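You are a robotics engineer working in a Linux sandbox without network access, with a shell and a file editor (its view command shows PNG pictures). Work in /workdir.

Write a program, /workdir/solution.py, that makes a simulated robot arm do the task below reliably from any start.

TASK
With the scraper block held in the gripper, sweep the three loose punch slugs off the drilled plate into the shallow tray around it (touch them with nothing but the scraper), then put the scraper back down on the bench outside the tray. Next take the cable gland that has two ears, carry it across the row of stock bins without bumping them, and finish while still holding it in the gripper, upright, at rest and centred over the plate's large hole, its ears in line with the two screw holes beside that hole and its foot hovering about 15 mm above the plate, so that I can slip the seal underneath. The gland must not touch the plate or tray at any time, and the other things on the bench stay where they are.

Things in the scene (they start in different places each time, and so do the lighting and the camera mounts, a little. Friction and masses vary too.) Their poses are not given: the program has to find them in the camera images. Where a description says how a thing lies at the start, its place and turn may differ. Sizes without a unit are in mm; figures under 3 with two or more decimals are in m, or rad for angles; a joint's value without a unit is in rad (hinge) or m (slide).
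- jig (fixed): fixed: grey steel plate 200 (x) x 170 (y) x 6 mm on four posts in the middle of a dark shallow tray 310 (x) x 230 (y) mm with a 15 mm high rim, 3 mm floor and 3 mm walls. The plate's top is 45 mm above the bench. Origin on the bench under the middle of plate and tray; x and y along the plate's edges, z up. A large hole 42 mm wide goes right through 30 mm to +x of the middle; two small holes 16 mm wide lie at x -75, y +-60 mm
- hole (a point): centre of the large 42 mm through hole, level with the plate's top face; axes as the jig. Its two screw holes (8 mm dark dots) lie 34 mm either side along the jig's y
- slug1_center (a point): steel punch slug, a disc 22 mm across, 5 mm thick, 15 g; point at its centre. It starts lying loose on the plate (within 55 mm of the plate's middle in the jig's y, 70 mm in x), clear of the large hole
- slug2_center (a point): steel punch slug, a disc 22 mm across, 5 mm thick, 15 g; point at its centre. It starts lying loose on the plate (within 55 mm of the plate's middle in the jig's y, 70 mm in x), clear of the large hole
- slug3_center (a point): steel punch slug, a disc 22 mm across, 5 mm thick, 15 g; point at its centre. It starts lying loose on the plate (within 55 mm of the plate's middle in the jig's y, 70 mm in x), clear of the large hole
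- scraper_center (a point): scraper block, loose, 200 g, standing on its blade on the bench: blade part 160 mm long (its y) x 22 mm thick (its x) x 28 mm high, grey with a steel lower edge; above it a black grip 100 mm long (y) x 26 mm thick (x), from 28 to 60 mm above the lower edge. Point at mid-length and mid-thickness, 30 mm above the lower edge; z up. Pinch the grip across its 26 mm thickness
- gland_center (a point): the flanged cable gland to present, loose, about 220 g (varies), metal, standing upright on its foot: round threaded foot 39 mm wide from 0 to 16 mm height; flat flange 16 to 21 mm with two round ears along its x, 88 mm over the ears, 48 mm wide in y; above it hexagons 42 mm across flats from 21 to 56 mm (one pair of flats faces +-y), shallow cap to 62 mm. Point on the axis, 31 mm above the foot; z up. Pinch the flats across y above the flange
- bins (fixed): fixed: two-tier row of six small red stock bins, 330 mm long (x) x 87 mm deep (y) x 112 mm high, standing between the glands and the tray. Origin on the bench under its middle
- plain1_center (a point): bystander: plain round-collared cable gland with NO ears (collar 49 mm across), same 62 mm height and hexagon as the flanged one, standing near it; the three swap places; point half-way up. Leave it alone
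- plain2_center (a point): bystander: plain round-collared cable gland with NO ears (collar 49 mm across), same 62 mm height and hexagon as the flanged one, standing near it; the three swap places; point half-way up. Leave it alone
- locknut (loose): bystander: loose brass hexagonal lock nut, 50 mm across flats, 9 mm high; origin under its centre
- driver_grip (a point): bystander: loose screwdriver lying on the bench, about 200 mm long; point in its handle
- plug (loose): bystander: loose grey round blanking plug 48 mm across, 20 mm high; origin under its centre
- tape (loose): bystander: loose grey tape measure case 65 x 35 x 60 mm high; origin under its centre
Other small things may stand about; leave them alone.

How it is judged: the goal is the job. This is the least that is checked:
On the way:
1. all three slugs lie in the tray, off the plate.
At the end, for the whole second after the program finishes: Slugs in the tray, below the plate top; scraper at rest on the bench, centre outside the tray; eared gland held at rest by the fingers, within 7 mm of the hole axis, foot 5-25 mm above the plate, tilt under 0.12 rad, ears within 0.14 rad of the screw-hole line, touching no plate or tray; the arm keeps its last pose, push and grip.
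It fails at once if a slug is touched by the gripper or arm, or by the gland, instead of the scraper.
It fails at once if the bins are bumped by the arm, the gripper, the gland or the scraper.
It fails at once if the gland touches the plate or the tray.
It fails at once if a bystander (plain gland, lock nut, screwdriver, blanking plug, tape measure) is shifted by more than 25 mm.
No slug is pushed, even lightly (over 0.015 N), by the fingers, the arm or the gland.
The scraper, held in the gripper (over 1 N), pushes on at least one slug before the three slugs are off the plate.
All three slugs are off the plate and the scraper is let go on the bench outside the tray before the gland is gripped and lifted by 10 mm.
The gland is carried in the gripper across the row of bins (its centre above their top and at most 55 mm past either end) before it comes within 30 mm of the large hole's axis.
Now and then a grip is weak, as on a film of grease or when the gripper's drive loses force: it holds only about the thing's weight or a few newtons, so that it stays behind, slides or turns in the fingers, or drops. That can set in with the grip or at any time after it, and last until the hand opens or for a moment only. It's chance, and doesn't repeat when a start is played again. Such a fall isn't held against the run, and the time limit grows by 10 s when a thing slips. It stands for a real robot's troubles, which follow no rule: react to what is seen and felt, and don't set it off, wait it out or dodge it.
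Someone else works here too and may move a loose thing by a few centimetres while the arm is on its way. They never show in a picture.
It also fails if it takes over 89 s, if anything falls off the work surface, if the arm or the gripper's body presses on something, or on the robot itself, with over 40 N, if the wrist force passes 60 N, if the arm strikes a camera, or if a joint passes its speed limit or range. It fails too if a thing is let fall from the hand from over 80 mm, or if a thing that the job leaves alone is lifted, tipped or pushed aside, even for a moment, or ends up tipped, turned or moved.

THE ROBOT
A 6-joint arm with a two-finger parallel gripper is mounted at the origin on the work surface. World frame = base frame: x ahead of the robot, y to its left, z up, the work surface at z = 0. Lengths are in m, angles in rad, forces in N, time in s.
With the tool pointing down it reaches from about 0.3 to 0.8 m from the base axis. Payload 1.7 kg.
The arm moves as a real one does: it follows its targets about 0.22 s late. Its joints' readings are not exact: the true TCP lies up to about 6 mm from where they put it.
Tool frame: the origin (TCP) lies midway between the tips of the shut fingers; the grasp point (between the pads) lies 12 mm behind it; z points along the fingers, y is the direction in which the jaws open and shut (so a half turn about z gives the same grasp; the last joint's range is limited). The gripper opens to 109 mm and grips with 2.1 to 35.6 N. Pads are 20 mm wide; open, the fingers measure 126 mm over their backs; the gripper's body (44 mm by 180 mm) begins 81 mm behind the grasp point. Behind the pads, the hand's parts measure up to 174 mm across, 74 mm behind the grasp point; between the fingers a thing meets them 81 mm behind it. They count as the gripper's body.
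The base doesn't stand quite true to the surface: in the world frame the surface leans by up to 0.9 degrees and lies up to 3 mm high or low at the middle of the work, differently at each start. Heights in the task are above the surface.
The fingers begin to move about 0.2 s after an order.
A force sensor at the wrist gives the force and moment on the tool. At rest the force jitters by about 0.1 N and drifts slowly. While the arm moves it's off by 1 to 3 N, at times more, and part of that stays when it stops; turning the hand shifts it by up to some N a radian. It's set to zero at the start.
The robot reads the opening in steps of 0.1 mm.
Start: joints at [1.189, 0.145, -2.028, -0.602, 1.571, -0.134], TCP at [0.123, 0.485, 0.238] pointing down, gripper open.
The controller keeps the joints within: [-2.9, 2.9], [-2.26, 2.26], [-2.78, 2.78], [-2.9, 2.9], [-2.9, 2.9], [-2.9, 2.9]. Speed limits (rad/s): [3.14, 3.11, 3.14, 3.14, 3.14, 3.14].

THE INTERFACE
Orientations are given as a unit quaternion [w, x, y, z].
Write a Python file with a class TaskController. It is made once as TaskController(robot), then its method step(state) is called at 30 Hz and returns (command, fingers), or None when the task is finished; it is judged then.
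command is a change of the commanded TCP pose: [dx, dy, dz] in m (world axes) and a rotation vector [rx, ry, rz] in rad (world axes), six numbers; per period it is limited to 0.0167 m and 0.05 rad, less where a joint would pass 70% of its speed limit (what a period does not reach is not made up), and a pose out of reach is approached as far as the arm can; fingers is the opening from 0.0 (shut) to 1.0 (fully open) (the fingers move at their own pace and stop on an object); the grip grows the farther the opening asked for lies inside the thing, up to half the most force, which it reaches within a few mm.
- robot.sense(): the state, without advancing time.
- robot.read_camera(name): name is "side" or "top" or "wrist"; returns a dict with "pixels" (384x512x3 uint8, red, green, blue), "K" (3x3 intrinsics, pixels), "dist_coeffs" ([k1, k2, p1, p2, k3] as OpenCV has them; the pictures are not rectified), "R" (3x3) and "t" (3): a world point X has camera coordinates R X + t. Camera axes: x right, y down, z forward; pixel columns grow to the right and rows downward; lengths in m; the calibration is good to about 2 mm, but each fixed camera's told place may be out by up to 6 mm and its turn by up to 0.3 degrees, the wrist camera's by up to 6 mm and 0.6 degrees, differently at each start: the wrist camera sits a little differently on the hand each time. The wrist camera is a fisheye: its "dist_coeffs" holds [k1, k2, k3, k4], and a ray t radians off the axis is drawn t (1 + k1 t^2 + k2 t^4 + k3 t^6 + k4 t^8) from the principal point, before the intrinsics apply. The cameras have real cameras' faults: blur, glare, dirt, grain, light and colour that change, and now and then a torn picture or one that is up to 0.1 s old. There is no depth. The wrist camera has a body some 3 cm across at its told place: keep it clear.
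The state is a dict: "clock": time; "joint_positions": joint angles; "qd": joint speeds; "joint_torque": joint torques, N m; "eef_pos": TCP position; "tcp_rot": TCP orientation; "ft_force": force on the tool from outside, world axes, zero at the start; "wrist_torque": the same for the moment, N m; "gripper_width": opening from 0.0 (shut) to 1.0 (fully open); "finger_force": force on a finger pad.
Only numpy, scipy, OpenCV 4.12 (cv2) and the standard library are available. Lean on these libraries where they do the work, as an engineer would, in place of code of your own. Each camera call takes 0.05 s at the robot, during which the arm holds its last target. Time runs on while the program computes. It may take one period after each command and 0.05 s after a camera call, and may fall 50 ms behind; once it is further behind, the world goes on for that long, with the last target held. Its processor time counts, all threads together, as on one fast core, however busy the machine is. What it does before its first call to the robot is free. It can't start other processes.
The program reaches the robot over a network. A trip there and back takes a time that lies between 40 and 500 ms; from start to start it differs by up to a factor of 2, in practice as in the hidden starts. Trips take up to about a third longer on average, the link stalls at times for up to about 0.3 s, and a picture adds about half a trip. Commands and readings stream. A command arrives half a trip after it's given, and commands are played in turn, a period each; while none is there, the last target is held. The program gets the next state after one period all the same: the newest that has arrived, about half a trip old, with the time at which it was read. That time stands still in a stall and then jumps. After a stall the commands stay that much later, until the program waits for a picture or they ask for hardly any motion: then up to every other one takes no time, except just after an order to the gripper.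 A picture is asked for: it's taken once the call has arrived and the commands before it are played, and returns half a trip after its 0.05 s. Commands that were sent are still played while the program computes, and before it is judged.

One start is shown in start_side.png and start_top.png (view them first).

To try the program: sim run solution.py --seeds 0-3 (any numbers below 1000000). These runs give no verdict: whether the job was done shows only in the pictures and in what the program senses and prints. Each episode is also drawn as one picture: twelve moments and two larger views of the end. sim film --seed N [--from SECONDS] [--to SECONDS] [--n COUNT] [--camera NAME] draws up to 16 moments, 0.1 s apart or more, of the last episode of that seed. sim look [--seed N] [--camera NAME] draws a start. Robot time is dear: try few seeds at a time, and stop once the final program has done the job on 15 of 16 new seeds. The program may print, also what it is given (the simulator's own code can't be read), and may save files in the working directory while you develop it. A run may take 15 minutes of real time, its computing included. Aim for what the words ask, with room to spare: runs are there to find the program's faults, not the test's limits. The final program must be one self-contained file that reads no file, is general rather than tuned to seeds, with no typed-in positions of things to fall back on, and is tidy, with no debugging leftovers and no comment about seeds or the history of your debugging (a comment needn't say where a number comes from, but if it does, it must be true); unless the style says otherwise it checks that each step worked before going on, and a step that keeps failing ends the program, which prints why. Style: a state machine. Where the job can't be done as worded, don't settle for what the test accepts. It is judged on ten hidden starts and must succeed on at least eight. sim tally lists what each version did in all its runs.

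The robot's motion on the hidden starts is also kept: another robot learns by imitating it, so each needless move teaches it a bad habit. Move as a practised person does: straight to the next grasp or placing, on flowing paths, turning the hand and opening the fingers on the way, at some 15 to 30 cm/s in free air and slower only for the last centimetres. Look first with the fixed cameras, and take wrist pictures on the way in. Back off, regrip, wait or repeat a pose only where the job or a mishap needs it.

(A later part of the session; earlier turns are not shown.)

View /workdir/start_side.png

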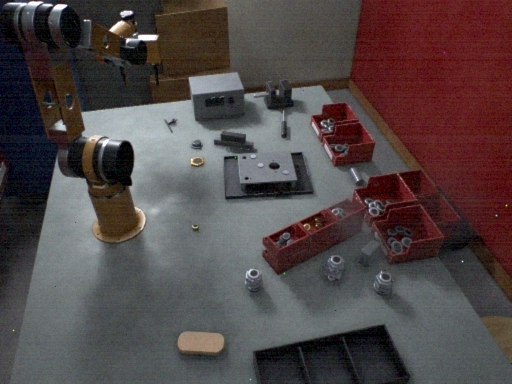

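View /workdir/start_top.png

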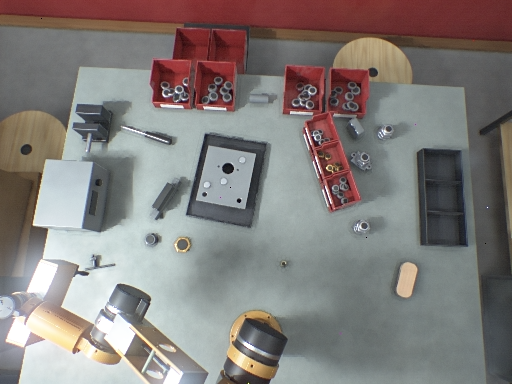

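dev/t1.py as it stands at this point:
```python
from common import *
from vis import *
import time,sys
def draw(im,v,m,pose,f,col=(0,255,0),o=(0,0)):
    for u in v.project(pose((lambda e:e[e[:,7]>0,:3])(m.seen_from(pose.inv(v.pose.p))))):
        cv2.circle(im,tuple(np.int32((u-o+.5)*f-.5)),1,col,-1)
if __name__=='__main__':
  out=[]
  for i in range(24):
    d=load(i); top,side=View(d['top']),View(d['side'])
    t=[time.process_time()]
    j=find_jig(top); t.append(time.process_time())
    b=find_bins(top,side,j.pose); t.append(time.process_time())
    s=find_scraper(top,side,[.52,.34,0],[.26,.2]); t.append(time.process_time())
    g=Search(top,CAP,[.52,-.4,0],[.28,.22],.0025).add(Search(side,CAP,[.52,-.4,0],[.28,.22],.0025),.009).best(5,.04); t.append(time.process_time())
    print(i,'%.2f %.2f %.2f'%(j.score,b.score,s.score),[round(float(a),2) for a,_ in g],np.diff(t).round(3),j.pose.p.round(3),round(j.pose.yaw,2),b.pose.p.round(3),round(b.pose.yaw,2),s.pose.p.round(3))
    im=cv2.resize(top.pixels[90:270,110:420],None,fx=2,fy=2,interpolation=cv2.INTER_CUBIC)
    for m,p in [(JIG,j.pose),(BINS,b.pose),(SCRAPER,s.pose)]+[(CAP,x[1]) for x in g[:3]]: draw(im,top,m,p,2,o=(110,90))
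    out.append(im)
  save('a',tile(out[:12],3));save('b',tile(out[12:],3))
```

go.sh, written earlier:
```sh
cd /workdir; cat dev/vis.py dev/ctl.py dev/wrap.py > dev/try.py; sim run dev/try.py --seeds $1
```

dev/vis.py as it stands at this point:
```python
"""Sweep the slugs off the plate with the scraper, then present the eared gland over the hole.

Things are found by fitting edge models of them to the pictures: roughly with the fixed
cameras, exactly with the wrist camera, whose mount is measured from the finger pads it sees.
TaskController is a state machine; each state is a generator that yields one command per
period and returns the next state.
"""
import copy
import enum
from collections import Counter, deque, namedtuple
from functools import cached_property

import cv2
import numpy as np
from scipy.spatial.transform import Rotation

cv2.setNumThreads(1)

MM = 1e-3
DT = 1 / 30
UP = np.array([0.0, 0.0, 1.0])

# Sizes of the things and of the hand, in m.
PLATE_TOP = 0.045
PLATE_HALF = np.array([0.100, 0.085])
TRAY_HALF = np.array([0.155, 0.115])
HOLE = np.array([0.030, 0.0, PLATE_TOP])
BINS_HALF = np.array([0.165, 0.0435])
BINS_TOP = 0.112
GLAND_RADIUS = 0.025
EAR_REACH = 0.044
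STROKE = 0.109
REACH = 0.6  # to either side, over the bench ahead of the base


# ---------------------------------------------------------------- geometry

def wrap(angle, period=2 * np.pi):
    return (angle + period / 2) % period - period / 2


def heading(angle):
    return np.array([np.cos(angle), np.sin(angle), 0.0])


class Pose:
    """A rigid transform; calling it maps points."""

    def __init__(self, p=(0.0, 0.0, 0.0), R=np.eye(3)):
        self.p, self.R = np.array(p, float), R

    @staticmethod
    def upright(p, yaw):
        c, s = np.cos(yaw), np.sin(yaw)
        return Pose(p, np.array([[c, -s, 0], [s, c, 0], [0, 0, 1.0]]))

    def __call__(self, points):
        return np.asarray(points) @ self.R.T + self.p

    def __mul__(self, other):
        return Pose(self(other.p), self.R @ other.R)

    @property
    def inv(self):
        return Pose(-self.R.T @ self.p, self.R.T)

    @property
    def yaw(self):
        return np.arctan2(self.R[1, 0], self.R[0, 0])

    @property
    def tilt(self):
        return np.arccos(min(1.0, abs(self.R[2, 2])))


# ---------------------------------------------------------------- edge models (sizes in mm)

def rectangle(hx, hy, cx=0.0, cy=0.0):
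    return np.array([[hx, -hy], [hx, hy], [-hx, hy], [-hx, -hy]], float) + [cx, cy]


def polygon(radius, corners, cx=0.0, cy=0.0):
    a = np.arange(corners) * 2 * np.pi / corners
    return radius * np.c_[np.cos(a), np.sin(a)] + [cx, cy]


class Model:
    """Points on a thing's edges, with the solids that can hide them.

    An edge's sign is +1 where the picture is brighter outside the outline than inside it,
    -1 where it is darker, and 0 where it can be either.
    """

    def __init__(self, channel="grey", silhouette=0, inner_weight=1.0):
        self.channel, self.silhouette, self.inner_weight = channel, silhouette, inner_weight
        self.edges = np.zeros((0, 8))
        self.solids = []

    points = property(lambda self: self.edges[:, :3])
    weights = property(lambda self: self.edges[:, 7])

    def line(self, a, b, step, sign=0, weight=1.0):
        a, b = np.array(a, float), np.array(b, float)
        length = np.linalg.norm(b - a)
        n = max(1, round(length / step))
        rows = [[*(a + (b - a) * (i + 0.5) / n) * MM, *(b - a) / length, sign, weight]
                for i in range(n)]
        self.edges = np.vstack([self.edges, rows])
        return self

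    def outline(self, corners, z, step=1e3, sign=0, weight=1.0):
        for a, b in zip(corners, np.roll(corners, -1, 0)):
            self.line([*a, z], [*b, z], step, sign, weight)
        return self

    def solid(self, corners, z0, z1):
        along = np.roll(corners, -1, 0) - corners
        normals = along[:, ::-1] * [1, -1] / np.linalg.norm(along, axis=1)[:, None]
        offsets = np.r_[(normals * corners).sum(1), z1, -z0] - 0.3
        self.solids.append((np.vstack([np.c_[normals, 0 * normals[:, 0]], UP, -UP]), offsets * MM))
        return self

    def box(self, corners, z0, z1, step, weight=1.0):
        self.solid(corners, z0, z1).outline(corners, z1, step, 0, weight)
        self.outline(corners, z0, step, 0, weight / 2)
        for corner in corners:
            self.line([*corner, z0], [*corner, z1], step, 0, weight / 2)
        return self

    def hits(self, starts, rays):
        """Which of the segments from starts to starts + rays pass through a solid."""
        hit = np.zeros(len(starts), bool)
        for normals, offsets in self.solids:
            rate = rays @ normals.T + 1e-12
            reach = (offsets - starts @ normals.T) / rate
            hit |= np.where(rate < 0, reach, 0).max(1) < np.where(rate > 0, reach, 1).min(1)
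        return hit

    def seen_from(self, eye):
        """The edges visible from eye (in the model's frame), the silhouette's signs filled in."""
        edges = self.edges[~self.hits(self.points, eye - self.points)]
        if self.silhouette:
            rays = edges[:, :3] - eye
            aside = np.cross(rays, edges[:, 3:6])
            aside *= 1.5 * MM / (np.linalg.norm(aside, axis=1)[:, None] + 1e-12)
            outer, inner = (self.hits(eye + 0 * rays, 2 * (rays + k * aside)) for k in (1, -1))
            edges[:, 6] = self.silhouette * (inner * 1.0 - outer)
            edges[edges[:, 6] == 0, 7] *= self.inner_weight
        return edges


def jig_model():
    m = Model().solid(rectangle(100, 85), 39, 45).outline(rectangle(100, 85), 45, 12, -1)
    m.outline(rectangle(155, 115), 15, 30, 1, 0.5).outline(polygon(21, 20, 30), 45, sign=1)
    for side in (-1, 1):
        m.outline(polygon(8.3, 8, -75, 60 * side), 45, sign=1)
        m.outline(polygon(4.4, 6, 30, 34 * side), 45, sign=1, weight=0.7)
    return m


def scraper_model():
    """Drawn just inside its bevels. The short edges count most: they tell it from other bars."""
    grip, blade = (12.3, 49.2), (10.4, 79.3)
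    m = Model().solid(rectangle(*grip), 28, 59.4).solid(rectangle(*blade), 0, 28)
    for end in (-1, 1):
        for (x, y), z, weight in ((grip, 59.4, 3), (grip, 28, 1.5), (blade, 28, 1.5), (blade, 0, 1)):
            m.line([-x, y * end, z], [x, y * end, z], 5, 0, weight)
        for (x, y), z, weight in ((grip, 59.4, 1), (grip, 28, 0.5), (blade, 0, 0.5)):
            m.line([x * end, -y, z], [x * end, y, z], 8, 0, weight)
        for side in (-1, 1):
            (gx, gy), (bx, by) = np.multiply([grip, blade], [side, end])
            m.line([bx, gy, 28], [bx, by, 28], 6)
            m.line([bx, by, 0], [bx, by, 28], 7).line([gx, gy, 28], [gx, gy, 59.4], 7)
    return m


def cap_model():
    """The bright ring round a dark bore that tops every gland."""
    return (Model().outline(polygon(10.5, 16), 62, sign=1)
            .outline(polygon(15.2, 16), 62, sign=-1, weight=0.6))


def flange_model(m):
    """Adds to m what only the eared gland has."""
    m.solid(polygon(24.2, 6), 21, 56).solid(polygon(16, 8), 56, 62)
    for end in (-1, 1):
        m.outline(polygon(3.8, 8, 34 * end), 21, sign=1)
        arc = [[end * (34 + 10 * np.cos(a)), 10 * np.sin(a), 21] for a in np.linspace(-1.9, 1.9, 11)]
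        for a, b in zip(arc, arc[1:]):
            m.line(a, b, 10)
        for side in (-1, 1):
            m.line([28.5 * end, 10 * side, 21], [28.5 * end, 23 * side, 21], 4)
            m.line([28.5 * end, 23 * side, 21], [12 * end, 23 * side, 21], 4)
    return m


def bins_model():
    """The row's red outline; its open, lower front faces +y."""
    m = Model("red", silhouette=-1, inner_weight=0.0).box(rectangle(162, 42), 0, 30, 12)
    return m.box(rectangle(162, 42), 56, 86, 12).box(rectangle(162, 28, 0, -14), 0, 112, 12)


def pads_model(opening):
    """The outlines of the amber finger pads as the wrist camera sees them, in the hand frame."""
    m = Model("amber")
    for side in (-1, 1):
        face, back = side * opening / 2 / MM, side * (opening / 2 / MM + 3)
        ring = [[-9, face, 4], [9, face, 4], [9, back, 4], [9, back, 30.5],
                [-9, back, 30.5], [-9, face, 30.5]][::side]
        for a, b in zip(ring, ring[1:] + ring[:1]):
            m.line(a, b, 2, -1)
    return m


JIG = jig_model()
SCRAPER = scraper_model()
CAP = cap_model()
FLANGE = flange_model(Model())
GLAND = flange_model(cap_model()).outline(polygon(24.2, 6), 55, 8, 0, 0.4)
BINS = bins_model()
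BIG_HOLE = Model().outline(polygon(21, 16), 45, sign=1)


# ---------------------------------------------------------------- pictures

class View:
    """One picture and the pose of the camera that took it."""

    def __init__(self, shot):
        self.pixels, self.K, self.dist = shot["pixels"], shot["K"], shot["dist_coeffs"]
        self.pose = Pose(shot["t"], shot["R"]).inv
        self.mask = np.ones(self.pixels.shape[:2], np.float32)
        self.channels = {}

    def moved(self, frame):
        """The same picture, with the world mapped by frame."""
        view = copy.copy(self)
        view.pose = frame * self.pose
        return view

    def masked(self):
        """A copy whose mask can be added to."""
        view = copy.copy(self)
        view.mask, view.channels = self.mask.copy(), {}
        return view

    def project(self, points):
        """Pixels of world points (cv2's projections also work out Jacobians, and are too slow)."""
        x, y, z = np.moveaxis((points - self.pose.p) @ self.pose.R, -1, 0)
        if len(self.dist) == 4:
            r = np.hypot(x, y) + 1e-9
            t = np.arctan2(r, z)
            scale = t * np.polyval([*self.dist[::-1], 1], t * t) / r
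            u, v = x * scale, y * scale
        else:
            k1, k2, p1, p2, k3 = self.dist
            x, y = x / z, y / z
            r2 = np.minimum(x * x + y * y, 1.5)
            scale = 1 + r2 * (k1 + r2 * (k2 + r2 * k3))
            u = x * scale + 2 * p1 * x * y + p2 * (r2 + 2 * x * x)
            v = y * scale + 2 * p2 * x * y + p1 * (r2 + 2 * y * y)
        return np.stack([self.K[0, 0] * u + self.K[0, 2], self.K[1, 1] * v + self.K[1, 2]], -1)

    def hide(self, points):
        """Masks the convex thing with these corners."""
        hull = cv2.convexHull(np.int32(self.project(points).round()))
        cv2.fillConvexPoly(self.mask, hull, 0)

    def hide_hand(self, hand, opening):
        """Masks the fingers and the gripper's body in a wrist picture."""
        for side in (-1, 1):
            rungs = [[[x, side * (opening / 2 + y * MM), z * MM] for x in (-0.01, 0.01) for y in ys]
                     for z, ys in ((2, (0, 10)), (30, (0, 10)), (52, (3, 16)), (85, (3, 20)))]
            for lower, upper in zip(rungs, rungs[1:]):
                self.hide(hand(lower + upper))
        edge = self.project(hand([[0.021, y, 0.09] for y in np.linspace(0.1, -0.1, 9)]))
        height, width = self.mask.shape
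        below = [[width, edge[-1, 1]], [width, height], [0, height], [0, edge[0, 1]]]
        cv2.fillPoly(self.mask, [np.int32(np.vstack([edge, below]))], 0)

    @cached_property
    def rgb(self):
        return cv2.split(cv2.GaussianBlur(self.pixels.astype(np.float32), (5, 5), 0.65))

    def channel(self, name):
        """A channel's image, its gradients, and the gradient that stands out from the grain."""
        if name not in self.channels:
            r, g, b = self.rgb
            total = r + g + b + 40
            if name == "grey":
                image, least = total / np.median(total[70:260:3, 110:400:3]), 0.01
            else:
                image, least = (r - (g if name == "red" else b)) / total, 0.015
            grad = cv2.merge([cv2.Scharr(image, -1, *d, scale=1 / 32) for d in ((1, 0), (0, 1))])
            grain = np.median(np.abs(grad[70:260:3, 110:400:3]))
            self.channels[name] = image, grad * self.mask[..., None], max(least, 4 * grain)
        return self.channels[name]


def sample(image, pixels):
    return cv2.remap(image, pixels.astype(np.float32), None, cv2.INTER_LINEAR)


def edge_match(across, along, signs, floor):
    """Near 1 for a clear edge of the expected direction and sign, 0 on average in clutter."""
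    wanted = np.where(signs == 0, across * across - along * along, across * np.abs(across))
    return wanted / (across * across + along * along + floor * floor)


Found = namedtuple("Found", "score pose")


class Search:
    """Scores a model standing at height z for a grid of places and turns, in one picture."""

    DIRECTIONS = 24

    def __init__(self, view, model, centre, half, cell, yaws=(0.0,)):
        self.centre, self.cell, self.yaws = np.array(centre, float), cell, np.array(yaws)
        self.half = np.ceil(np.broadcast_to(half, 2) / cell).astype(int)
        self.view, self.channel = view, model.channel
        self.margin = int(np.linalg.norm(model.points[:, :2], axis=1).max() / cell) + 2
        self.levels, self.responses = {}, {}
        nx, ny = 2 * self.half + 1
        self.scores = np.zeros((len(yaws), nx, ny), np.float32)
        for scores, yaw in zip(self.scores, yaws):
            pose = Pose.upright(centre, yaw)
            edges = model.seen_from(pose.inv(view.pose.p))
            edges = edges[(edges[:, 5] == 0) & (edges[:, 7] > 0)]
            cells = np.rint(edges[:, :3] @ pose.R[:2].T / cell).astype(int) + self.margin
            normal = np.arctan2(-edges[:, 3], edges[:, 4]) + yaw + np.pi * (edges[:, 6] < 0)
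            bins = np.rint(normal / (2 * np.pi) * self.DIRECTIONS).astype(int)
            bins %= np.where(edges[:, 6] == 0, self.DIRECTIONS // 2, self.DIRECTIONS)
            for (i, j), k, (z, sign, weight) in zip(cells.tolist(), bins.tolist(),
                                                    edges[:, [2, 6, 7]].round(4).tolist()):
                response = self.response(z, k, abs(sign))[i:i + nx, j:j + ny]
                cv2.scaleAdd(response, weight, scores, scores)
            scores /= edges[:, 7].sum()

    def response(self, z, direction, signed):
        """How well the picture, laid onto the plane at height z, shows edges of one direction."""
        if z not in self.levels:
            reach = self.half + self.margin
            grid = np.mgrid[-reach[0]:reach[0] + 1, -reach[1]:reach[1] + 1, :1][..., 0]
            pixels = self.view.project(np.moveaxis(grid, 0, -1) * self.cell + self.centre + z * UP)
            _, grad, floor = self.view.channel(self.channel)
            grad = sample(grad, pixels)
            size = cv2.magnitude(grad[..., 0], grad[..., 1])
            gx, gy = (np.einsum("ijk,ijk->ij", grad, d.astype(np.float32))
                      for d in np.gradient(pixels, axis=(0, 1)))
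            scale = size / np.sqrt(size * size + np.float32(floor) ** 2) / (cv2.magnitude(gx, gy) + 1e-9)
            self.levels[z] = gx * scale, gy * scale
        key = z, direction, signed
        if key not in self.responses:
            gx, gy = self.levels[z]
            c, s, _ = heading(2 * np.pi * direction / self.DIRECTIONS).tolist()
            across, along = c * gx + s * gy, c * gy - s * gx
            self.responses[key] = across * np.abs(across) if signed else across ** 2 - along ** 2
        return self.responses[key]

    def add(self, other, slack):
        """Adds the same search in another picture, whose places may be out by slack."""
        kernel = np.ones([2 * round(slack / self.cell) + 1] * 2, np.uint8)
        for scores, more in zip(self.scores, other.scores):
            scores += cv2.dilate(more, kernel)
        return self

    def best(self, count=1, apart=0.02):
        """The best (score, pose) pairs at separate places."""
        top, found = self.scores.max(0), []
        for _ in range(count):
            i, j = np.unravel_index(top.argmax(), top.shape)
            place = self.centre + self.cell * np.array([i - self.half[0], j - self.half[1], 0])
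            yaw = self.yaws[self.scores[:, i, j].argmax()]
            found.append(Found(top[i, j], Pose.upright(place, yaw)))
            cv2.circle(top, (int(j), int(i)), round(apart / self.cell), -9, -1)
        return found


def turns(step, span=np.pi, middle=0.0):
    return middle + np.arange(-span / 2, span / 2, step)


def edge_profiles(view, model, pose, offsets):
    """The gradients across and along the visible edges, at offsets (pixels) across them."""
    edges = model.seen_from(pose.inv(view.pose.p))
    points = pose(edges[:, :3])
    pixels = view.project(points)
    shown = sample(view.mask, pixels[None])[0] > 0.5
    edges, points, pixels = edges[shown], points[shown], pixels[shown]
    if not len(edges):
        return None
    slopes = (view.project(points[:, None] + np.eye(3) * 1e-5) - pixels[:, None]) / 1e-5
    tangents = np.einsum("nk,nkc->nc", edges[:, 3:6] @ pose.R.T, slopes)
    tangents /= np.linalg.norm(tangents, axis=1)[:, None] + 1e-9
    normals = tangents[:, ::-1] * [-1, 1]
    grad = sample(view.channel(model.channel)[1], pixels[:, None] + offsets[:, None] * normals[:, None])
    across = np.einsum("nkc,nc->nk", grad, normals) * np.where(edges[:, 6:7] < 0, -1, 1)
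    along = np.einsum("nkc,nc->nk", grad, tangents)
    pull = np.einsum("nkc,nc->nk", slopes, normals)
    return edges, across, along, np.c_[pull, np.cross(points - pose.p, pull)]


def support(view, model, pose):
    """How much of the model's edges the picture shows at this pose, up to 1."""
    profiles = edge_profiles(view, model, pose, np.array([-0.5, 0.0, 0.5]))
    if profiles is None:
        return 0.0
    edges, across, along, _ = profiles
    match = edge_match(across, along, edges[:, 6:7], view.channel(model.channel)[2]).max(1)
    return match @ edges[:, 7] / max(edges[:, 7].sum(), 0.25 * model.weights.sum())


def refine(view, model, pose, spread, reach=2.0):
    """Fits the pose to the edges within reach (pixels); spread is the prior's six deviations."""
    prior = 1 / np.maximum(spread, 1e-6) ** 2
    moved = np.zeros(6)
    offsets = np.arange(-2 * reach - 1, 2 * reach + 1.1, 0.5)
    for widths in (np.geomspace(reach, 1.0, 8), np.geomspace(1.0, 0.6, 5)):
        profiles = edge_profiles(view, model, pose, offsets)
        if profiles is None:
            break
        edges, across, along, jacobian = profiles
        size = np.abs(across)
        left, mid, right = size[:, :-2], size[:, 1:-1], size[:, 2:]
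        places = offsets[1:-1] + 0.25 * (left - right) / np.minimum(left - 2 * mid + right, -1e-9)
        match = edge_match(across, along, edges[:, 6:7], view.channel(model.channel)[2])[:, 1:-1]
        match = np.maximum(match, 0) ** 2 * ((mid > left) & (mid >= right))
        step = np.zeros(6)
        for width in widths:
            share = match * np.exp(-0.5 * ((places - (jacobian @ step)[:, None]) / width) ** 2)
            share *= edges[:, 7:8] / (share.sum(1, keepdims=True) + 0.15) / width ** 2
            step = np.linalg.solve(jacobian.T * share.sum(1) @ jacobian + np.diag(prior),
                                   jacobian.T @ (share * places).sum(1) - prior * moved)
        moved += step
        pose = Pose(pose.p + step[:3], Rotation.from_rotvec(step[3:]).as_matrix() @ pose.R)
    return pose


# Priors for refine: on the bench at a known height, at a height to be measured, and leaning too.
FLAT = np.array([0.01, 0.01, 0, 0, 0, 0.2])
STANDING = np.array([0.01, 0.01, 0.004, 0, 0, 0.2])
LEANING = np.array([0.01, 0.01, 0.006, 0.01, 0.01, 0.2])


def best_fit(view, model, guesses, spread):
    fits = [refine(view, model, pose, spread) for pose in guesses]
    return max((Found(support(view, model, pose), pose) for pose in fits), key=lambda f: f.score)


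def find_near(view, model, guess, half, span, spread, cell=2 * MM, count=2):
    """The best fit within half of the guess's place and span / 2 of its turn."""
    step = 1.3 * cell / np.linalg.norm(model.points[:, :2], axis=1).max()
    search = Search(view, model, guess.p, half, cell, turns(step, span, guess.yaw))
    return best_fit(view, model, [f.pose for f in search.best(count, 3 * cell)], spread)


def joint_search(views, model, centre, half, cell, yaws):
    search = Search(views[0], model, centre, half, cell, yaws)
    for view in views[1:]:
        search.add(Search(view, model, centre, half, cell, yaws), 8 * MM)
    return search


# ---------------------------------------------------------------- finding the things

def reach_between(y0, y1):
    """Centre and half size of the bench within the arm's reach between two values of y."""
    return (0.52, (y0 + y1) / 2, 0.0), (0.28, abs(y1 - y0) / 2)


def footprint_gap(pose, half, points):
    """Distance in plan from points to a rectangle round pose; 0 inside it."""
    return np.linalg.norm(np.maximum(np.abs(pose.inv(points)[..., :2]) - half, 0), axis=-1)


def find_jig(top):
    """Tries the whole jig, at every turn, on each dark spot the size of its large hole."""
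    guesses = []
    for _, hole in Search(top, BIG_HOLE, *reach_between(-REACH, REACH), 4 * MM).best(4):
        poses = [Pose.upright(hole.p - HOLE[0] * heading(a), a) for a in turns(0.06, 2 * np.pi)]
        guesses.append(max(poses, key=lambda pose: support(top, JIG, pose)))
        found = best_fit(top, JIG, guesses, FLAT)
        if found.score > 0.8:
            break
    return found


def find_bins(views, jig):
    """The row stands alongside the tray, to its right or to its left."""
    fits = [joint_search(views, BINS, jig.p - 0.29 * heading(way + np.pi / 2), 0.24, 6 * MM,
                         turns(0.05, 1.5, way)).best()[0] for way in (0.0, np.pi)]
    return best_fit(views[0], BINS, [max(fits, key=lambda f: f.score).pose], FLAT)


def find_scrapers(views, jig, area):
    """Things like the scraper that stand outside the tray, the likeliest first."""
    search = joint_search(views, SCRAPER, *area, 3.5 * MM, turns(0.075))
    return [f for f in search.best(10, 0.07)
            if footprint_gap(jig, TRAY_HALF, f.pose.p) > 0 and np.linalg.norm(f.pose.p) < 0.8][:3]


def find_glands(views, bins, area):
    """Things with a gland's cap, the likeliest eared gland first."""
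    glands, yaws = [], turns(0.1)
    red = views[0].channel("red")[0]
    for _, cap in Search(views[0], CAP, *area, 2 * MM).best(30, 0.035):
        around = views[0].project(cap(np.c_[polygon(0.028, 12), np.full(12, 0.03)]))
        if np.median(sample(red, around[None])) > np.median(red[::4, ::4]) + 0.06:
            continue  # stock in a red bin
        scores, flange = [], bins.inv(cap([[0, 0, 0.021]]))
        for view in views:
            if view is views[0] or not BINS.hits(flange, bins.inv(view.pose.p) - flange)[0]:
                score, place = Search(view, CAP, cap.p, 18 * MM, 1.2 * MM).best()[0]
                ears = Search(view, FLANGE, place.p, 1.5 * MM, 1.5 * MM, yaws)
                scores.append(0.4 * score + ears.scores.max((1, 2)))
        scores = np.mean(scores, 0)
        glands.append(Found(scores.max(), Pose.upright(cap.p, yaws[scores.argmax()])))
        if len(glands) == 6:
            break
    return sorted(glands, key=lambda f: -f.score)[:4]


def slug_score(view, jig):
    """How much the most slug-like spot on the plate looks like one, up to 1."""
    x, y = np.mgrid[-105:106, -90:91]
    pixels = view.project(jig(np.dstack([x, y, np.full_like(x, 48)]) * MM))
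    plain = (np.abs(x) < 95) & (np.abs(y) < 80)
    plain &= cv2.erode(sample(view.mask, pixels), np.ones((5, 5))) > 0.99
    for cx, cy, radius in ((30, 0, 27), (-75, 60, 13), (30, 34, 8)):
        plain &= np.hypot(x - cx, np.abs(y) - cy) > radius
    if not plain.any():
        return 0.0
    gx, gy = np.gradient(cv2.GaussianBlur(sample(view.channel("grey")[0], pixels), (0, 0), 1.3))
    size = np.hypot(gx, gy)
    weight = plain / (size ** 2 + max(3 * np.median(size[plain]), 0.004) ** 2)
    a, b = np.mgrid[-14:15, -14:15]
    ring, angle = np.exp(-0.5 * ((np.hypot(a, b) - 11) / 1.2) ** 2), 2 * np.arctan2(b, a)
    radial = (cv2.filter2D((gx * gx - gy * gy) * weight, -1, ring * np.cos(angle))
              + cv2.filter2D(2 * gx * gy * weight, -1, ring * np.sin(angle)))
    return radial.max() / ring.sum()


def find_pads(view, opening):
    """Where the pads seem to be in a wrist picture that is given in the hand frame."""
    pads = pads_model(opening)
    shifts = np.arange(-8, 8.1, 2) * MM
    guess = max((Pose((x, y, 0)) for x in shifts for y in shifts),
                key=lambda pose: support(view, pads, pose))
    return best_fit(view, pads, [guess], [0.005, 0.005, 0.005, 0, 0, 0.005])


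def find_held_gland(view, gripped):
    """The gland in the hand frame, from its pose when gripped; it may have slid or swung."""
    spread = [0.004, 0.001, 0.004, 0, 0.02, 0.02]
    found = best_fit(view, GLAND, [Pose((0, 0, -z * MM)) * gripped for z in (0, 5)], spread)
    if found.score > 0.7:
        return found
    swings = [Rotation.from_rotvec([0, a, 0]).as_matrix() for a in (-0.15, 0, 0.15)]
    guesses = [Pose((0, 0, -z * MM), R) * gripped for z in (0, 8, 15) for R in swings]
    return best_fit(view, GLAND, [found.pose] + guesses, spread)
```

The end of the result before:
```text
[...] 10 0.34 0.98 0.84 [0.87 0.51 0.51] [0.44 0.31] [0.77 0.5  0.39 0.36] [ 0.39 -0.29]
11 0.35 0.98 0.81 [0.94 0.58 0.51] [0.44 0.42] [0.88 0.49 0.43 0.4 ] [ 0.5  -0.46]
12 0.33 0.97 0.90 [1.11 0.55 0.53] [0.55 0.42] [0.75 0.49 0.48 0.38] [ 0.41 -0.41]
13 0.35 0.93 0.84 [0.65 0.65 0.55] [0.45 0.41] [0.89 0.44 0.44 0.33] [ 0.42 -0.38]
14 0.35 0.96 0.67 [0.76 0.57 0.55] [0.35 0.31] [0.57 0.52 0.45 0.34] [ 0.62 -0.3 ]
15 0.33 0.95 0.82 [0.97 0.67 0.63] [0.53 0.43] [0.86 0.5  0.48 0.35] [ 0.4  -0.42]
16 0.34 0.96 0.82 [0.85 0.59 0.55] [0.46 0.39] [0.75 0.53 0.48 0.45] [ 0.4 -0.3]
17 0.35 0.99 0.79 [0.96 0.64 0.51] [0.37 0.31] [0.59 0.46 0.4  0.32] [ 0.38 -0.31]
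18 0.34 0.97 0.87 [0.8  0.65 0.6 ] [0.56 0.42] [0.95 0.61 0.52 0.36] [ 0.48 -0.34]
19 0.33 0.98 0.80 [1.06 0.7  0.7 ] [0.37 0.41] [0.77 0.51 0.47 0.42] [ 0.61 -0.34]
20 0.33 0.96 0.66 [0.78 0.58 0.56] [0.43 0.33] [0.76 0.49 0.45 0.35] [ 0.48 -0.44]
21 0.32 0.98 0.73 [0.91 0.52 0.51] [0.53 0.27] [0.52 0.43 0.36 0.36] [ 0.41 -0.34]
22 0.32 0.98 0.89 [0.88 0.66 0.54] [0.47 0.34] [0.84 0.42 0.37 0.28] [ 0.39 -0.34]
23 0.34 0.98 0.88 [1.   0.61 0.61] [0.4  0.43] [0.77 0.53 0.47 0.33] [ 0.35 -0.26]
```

```bash
cd /workdir/dev; python3 - <<'E'
from t1 import *
np.set_printoptions(precision=2,suppress=True,linewidth=200)
d=load(21); views=[View(d['top']),View(d['side'])]
print([(round(float(a),2),p.p[:2]) for a,p in Search(views[0],CAP,*reach_between(-.11,-.6),.002).best(30,.035)])
print([(round(float(a),2),p.p[:2]) for a,p in Search(views[0],CAP,(.66,-.18,0),.03,.001).best(1)],[(round(float(a),2),p.p[:2]) for a,p in Search(views[0],FLANGE,(.66,-.18,0),.03,.001,turns(.1)).best(1)])
for i in (13,2,18):
  e=load(i); vs=[View(e['top']),View(e['side'])];jig=find_jig(vs[0]);print([(f.score,f.pose.p[:2]) for f in find_scrapers(vs,jig.pose,reach_between(jig.pose.p[1]+.08,REACH))])
up=lambda im,f: cv2.resize(im,None,fx=f,fy=f,interpolation=cv2.INTER_CUBIC)
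save('a',np.hstack([up(d['top']['pixels'][110:170,270:350],8),up(d['side']['pixels'][180:240,300:380],8),up(load(14)['top']['pixels'][130:190,320:400],8)]))
E
```

View /workdir/pics/a.png

```text
[(0.6, array([ 0.41, -0.34])), (0.56, array([ 0.68, -0.22])), (0.53, array([ 0.52, -0.4 ])), (0.44, array([ 0.65, -0.31])), (0.41, array([ 0.51, -0.28])), (0.4, array([ 0.41, -0.24])), (0.38, array([ 0.65, -0.35])), (0.37, array([ 0.45, -0.29])), (0.37, array([ 0.79, -0.28])), (0.34, array([ 0.47, -0.22])), (0.32, array([ 0.8 , -0.19])), (0.32, array([ 0.58, -0.27])), (0.31, array([ 0.77, -0.16])), (0.31, array([ 0.61, -0.36])), (0.3, array([ 0.45, -0.25])), (0.3, array([ 0.77, -0.24])), (0.29, array([ 0.54, -0.26])), (0.29, array([ 0.8 , -0.32])), (0.27, array([ 0.63, -0.19])), (0.27, array([ 0.41, -0.18])), (0.26, array([ 0.65, -0.53])), (0.26, array([ 0.43, -0.55])), (0.26, array([ 0.34, -0.53])), (0.26, array([ 0.4 , -0.53])), (0.26, array([ 0.77, -0.12])), (0.25, array([ 0.57, -0.31])), (0.24, array([ 0.57, -0.53])), (0.24, array([ 0.51, -0.53])), (0.23, array([ 0.4 , -0.27])), (0.23, array([ 0.58, -0.16]))]
[(0.34, array([ 0.65, -0.21]))] [(0.29, array([ 0.67, -0.21]))]
[(np.float32(0.6499844), array([0.45, 0.41])), (np.float32(0.6459933), array([0.78, 0.14])), (np.float32(0.55245507), array([0.66, 0.31]))]
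[(np.float32(0.77195513), array([0.34, 0.3 ])), (np.float32(0.6499753), array([0.41, 0.58])), (np.float32(0.574872), array([0.68, 0.35]))]
[(np.float32(0.7987864), array([0.56, 0.42])), (np.float32(0.64578974), array([0.41, 0.57])), (np.float32(0.59702706), array([0.65, 0.39]))]
```

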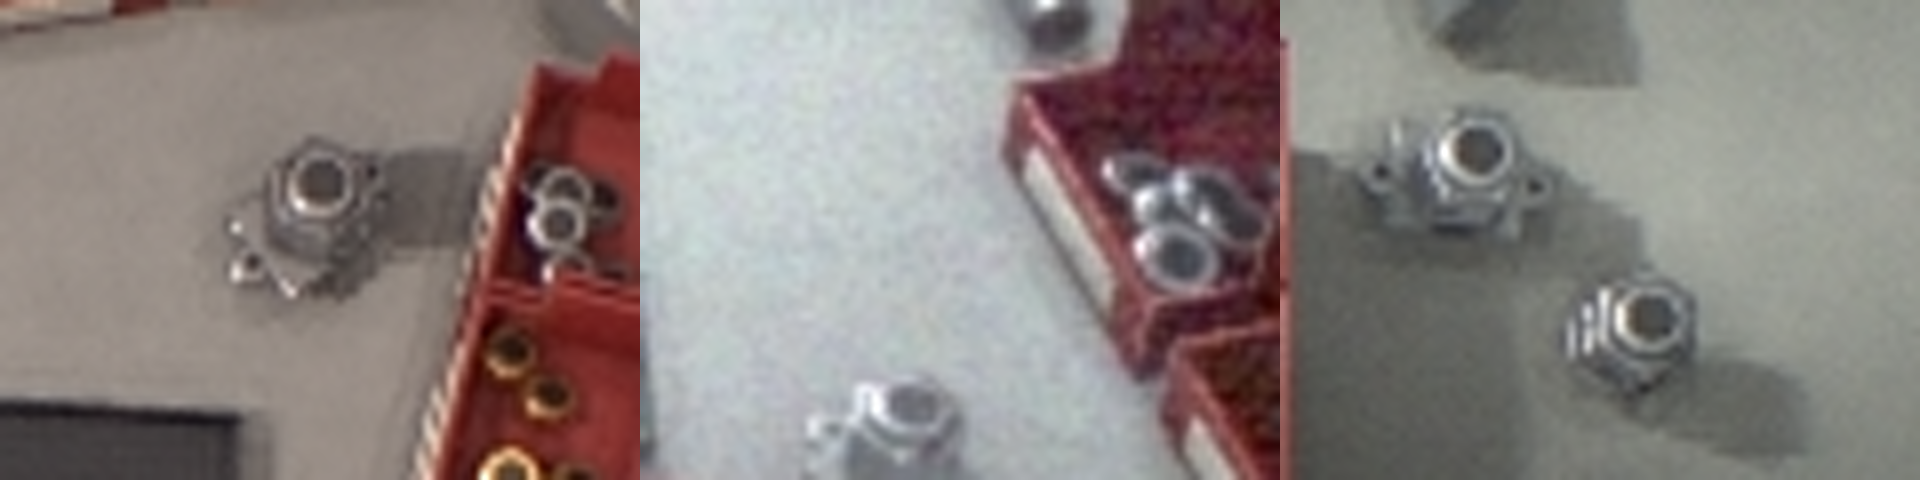

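```bash
cd /workdir/dev; sed -i 's/^REACH = 0.6 /REACH = 0.54 /; s/np.linalg.norm(f.pose.p) < 0.8\]\[:3\]/np.linalg.norm(f.pose.p) < 0.76][:3]/' vis.py
cat > t9.py <<'E'
from t1 import *
import vis
np.set_printoptions(precision=2,suppress=True,linewidth=250)
D=[]
for i in range(24):
    d=load(i); views=[View(d['top']),View(d['side'])]; jig=find_jig(views[0]); bins=find_bins(views,jig.pose); m=jig.pose.p[1]
    g=find_glands(views,bins.pose,reach_between(m-.08,-REACH)); D.append((views,bins.pose,m,g[0].pose.p if i!=21 else np.array([.68,-.22,0])))
E0=vis.FLANGE.edges.copy()
for w,r in ((1,1),(2.5,1),(5,1),(2.5,1.2),(5,1.2)):
    e=E0.copy(); k=e[:,6]==1; e[k,7]=w; c=np.sign(e[k,0])*.034; e[k,0]=c+(e[k,0]-c)*r; e[k,1]*=r; vis.FLANGE.edges=e; M=[]
    for views,b,m,p in D:
        g=find_glands(views,b,reach_between(m-.08,-REACH)); t=[f.score for f in g if np.linalg.norm(f.pose.p-p)<.02]; o=[f.score for f in g if np.linalg.norm(f.pose.p-p)>=.02]
        M.append((t or [0])[0]-o[0])
    print(w,r,np.array(M))
E
python3 t9.py
```

```text
1 1 [ 0.18  0.37  0.24  0.23  0.34  0.14  0.32  0.11  0.42  0.31  0.27  0.39  0.26  0.45  0.05  0.36  0.22  0.13  0.34  0.26  0.27 -0.16  0.42  0.24]
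2.5 1 [ 0.18  0.4   0.28  0.28  0.26  0.19  0.33  0.13  0.44  0.31  0.33  0.39  0.3   0.42  0.12  0.38  0.28  0.24  0.36  0.31  0.29 -0.08  0.46  0.28]
5 1 [ 0.23  0.42  0.27  0.32  0.16  0.26  0.35  0.15  0.45  0.31  0.37  0.36  0.34  0.4   0.18  0.37  0.31  0.32  0.36  0.35  0.3  -0.    0.49  0.33]
2.5 1.2 [ 0.19  0.39  0.26  0.26  0.24  0.19  0.34  0.13  0.43  0.24  0.29  0.35  0.27  0.35  0.1   0.34  0.27  0.24  0.35  0.3   0.23 -0.08  0.45  0.26]
5 1.2 [ 0.21  0.41  0.25  0.3   0.13  0.25  0.35  0.15  0.44  0.21  0.32  0.31  0.3   0.3   0.14  0.34  0.27  0.29  0.33  0.35  0.24 -0.01  0.48  0.27]
```

```bash
cd /workdir/dev; python3 - <<'E'
s=open('vis.py').read()
s=s.replace('def flange_model(m):','def flange_model(m, dots):').replace('''"""Adds to m what only the eared gland has."""''','''"""Adds to m what only the eared gland has; dots is the weight of the holes in its ears."""''').replace("21, sign=1)\n        arc","21, sign=1, weight=dots)\n        arc").replace("flange_model(Model())","flange_model(Model(), 5)").replace("flange_model(cap_model())","flange_model(cap_model(), 1.5)")
open('vis.py','w').write(s)
E
sh go.sh 10-15 | grep -v drawn
```

```text
seed 10: ran (23.47 s, 0.38 s of it while the program computed)
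  peaks (forces smoothed over 0.04 s; joint_speed as a share of its limit): {'wrist_N': 13.86, 'joint_speed': 0.47}
  printed:
    log 12
    0.00 REACH z=237.6
       3.07 scraper 0.66 [437.4 326.4   0.6] yaw 0.964 tilt 0.000
    2.82 DESCEND z=138.3
    3.80 GRIP z=49.5
    4.33 CARRY_SCRAPER z=31.0
       6.80 jig 0.97 [568.1 100.4  -1.4] yaw -0.204 tilt 0.025
    6.43 LAND_BLADE z=127.7
    7.77 SWEEP z=71.3
       10.16 jig 0.98 [568.6  98.1  -4. ] yaw -0.203 tilt 0.021
    10.00 CHECK_PLATE z=74.5
       slug 0.18
    10.18 PUT_BACK z=74.8
    12.93 REACH z=30.6
       16.92 gland 0.71 [ 388.4 -277.7   -4.6] yaw -0.831 tilt 0.000
    16.66 DESCEND z=139.6
    17.62 GRIP z=49.6
    18.05 CARRY_GLAND z=30.1
       20.80 held 0.93 [  2.1  -0.6 -29. ] yaw 0.017 tilt 0.018
       20.80 jig 0.92 [569.6 100.1  -2.4] yaw -0.210 tilt 0.017
    20.64 PRESENT z=137.1
       22.14 held 0.76 [  1.9  -0.7 -28.5] yaw 0.010 tilt 0.023
       22.14 jig 0.92 [569.5 100.5  -2.6] yaw -0.207 tilt 0.015
    Done: the gland is held over the hole.
    21.98 DONE z=87.1
seed 11: ran (25.02 s, 0.38 s of it while the program computed)
  peaks (forces smoothed over 0.04 s; joint_speed as a share of its limit): {'wrist_N': 18.83, 'joint_speed': 0.49}
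  printed:
    log 11
    0.00 REACH z=237.7
       2.91 scraper 0.67 [446.5 423.8  -7. ] yaw -1.463 tilt 0.000
    2.73 DESCEND z=123.3
    3.64 GRIP z=44.3
    4.21 CARRY_SCRAPER z=23.1
       6.49 jig 0.97 [439.1 150.3 -10.3] yaw -0.259 tilt 0.003
    6.21 LAND_BLADE z=124.9
    7.22 SWEEP z=70.3
       9.57 jig 0.98 [438.4 152.3  -6.3] yaw -0.269 tilt 0.009
    9.43 CHECK_PLATE z=70.3
       slug 0.14
    9.62 PUT_BACK z=70.3
    12.52 REACH z=22.8
       17.21 gland 0.87 [ 501.5 -452.4   -1.5] yaw -0.918 tilt 0.000
    16.88 DESCEND z=143.0
    17.81 GRIP z=53.7
    18.27 CARRY_GLAND z=33.5
       21.72 held 0.91 [  1.1   0.  -34. ] yaw -0.004 tilt 0.005
       21.72 jig 0.94 [437.4 155.   -5.6] yaw -0.274 tilt 0.014
    21.44 PRESENT z=138.7
       23.02 held 0.89 [  0.4   0.2 -39.4] yaw -0.010 tilt 0.009
       23.02 jig 0.95 [437.8 155.3  -5.9] yaw -0.270 tilt 0.014
       23.69 held 0.90 [  0.6   0.1 -39.3] yaw -0.008 tilt 0.006
       23.69 jig 0.95 [437.7 155.4  -5.9] yaw -0.270 tilt 0.015
    Done: the gland is held over the hole.
    23.52 DONE z=92.2
seed 12: ran (24.21 s, 0.4 s of it while the program computed)
  peaks (forces smoothed over 0.04 s; joint_speed as a share of its limit): {'wrist_N': 12.83, 'joint_speed': 0.4}
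  printed:
    log 10
    0.00 REACH z=237.7
       3.38 scraper 0.56 [545.3 415.6  -5.5] yaw 1.001 tilt 0.000
    3.08 DESCEND z=137.9
    4.12 GRIP z=43.6
    4.65 CARRY_SCRAPER z=24.7
       6.60 jig 0.90 [502.7 217.6  -2.4] yaw -0.195 tilt 0.014
    6.45 LAND_BLADE z=120.7
    7.50 SWEEP z=72.0
       9.89 jig 0.95 [504.3 213.7  -4.7] yaw -0.195 tilt 0.012
    9.73 CHECK_PLATE z=73.1
       slug 0.09
    9.92 PUT_BACK z=72.9
    12.69 REACH z=24.7
       17.16 gland 0.83 [ 406.8 -412.8    3.8] yaw -1.249 tilt 0.000
    16.92 DESCEND z=134.3
    17.79 GRIP z=56.0
    18.23 CARRY_GLAND z=38.4
       21.68 held 0.86 [  0.8  -0.6 -34. ] yaw 0.013 tilt 0.005
       21.68 jig 0.89 [504.7 215.5  -2.2] yaw -0.194 tilt 0.009
    21.52 PRESENT z=138.6
       22.88 held 0.79 [  0.5  -0.4 -34.6] yaw 0.013 tilt 0.007
       22.88 jig 0.92 [504.8 216.6  -2.6] yaw -0.192 tilt 0.011
    Done: the gland is held over the hole.
    22.74 DONE z=92.6
seed 13: ran (24.79 s, 0.4 s of it while the program computed)
  peaks (forces smoothed over 0.04 s; joint_speed as a share of its limit): {'wrist_N': 14.94, 'joint_speed': 0.38}; upsets: ['scraper was moved 32 mm at 1.9 s']
  printed:
    log 13
    0.00 REACH z=237.7
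       2.96 scraper 0.71 [430.6 403.4   0.6] yaw 0.626 tilt 0.000
    2.79 DESCEND z=127.1
    3.69 GRIP z=51.7
    4.22 CARRY_SCRAPER z=31.0
       7.12 jig 0.95 [561.9 -10.3  -4.4] yaw -0.142 tilt 0.020
    6.78 LAND_BLADE z=122.8
    7.92 SWEEP z=71.6
       10.28 jig 0.99 [562.1 -12.7  -3.6] yaw -0.142 tilt 0.011
    10.12 CHECK_PLATE z=74.5
       slug 0.15
    10.32 PUT_BACK z=74.8
    13.75 REACH z=30.4
       18.06 gland 0.89 [ 413.2 -380.9   -1.1] yaw -0.915 tilt 0.000
    17.65 DESCEND z=164.8
    18.71 GRIP z=61.0
    19.23 CARRY_GLAND z=33.4
       22.17 held 0.83 [ -0.1  -0.1 -36. ] yaw -0.006 tilt 0.019
       22.17 jig 0.93 [561.2 -11.6  -3.3] yaw -0.144 tilt 0.017
    21.78 PRESENT z=146.8
       23.46 held 0.84 [ -0.2   0.  -36.5] yaw 0.002 tilt 0.018
       23.46 jig 0.95 [561.6 -11.4  -3.5] yaw -0.144 tilt 0.021
    Done: the gland is held over the hole.
    23.25 DONE z=93.1
seed 14: ran (22.3 s, 0.35 s of it while the program computed)
  peaks (forces smoothed over 0.04 s; joint_speed as a share of its limit): {'wrist_N': 21.36, 'joint_speed': 0.35}
  printed:
    log 14
    0.00 REACH z=237.6
       2.67 scraper 0.68 [351.2 313.1  -3.4] yaw 0.271 tilt 0.000
    2.52 DESCEND z=125.8
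    3.38 GRIP z=48.5
    3.91 CARRY_SCRAPER z=27.3
       6.25 jig 0.95 [530.9  50.5  -2.8] yaw 0.190 tilt 0.012
    6.10 LAND_BLADE z=118.9
    7.02 SWEEP z=74.1
       9.39 jig 0.97 [533.3  48.9  -4.1] yaw 0.188 tilt 0.007
    9.25 CHECK_PLATE z=74.5
       slug 0.14
    9.43 PUT_BACK z=75.0
    12.38 REACH z=26.9
       16.31 gland 0.62 [ 615.2 -299.6    1.7] yaw 1.495 tilt 0.000
    15.95 DESCEND z=129.2
    16.93 GRIP z=54.9
    17.38 CARRY_GLAND z=36.2
       19.90 held 0.83 [ -0.7  -0.4 -32.5] yaw -0.004 tilt 0.015
       19.90 jig 0.96 [531.7  50.7  -2.2] yaw 0.191 tilt 0.009
    19.71 PRESENT z=152.4
       20.98 held 0.78 [ -1.4  -0.4 -33.8] yaw 0.000 tilt 0.017
       20.98 jig 0.98 [531.9  50.   -2.7] yaw 0.190 tilt 0.010
    Done: the gland is held over the hole.
    20.84 DONE z=91.3
seed 15: ran (28.41 s, 0.38 s of it while the program computed)
  peaks (forces smoothed over 0.04 s; joint_speed as a share of its limit): {'wrist_N': 29.26, 'joint_speed': 0.43}
  printed:
    log 15
    0.00 REACH z=237.7
       3.30 scraper 0.66 [524.4 430.2   5.5] yaw -1.225 tilt 0.000
    3.11 DESCEND z=125.1
    3.98 GRIP z=57.3
    4.53 CARRY_SCRAPER z=35.9
       6.57 jig 0.97 [529.6 188.   -3.2] yaw -0.266 tilt 0.022
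    6.41 LAND_BLADE z=121.1
    7.41 SWEEP z=78.1
       10.08 jig 0.99 [530.3 184.8  -4.6] yaw -0.266 tilt 0.015
    9.84 CHECK_PLATE z=81.2
       slug 0.15
    10.12 PUT_BACK z=81.1
    13.11 REACH z=34.6
       17.67 gland 0.92 [ 402.9 -422.6   -8.4] yaw 1.604 tilt 0.000
    LOOK: the gland has been moved.
       21.03 gland 0.88 [ 403.4 -421.2   -8.6] yaw 1.596 tilt 0.000
    20.83 DESCEND z=121.7
    21.70 GRIP z=47.3
    22.17 CARRY_GLAND z=25.7
       25.67 held 0.78 [  0.9  -0.2 -34.5] yaw -3.138 tilt 0.029
       25.67 jig 0.91 [531.8 188.1  -3.4] yaw -0.264 tilt 0.019
    25.47 PRESENT z=140.9
       27.07 held 0.84 [  0.7   0.  -35.9] yaw -3.140 tilt 0.022
       27.07 jig 0.91 [531.9 189.2  -3.7] yaw -0.263 tilt 0.019
    Done: the gland is held over the hole.
    26.87 DONE z=91.7
6 run
```

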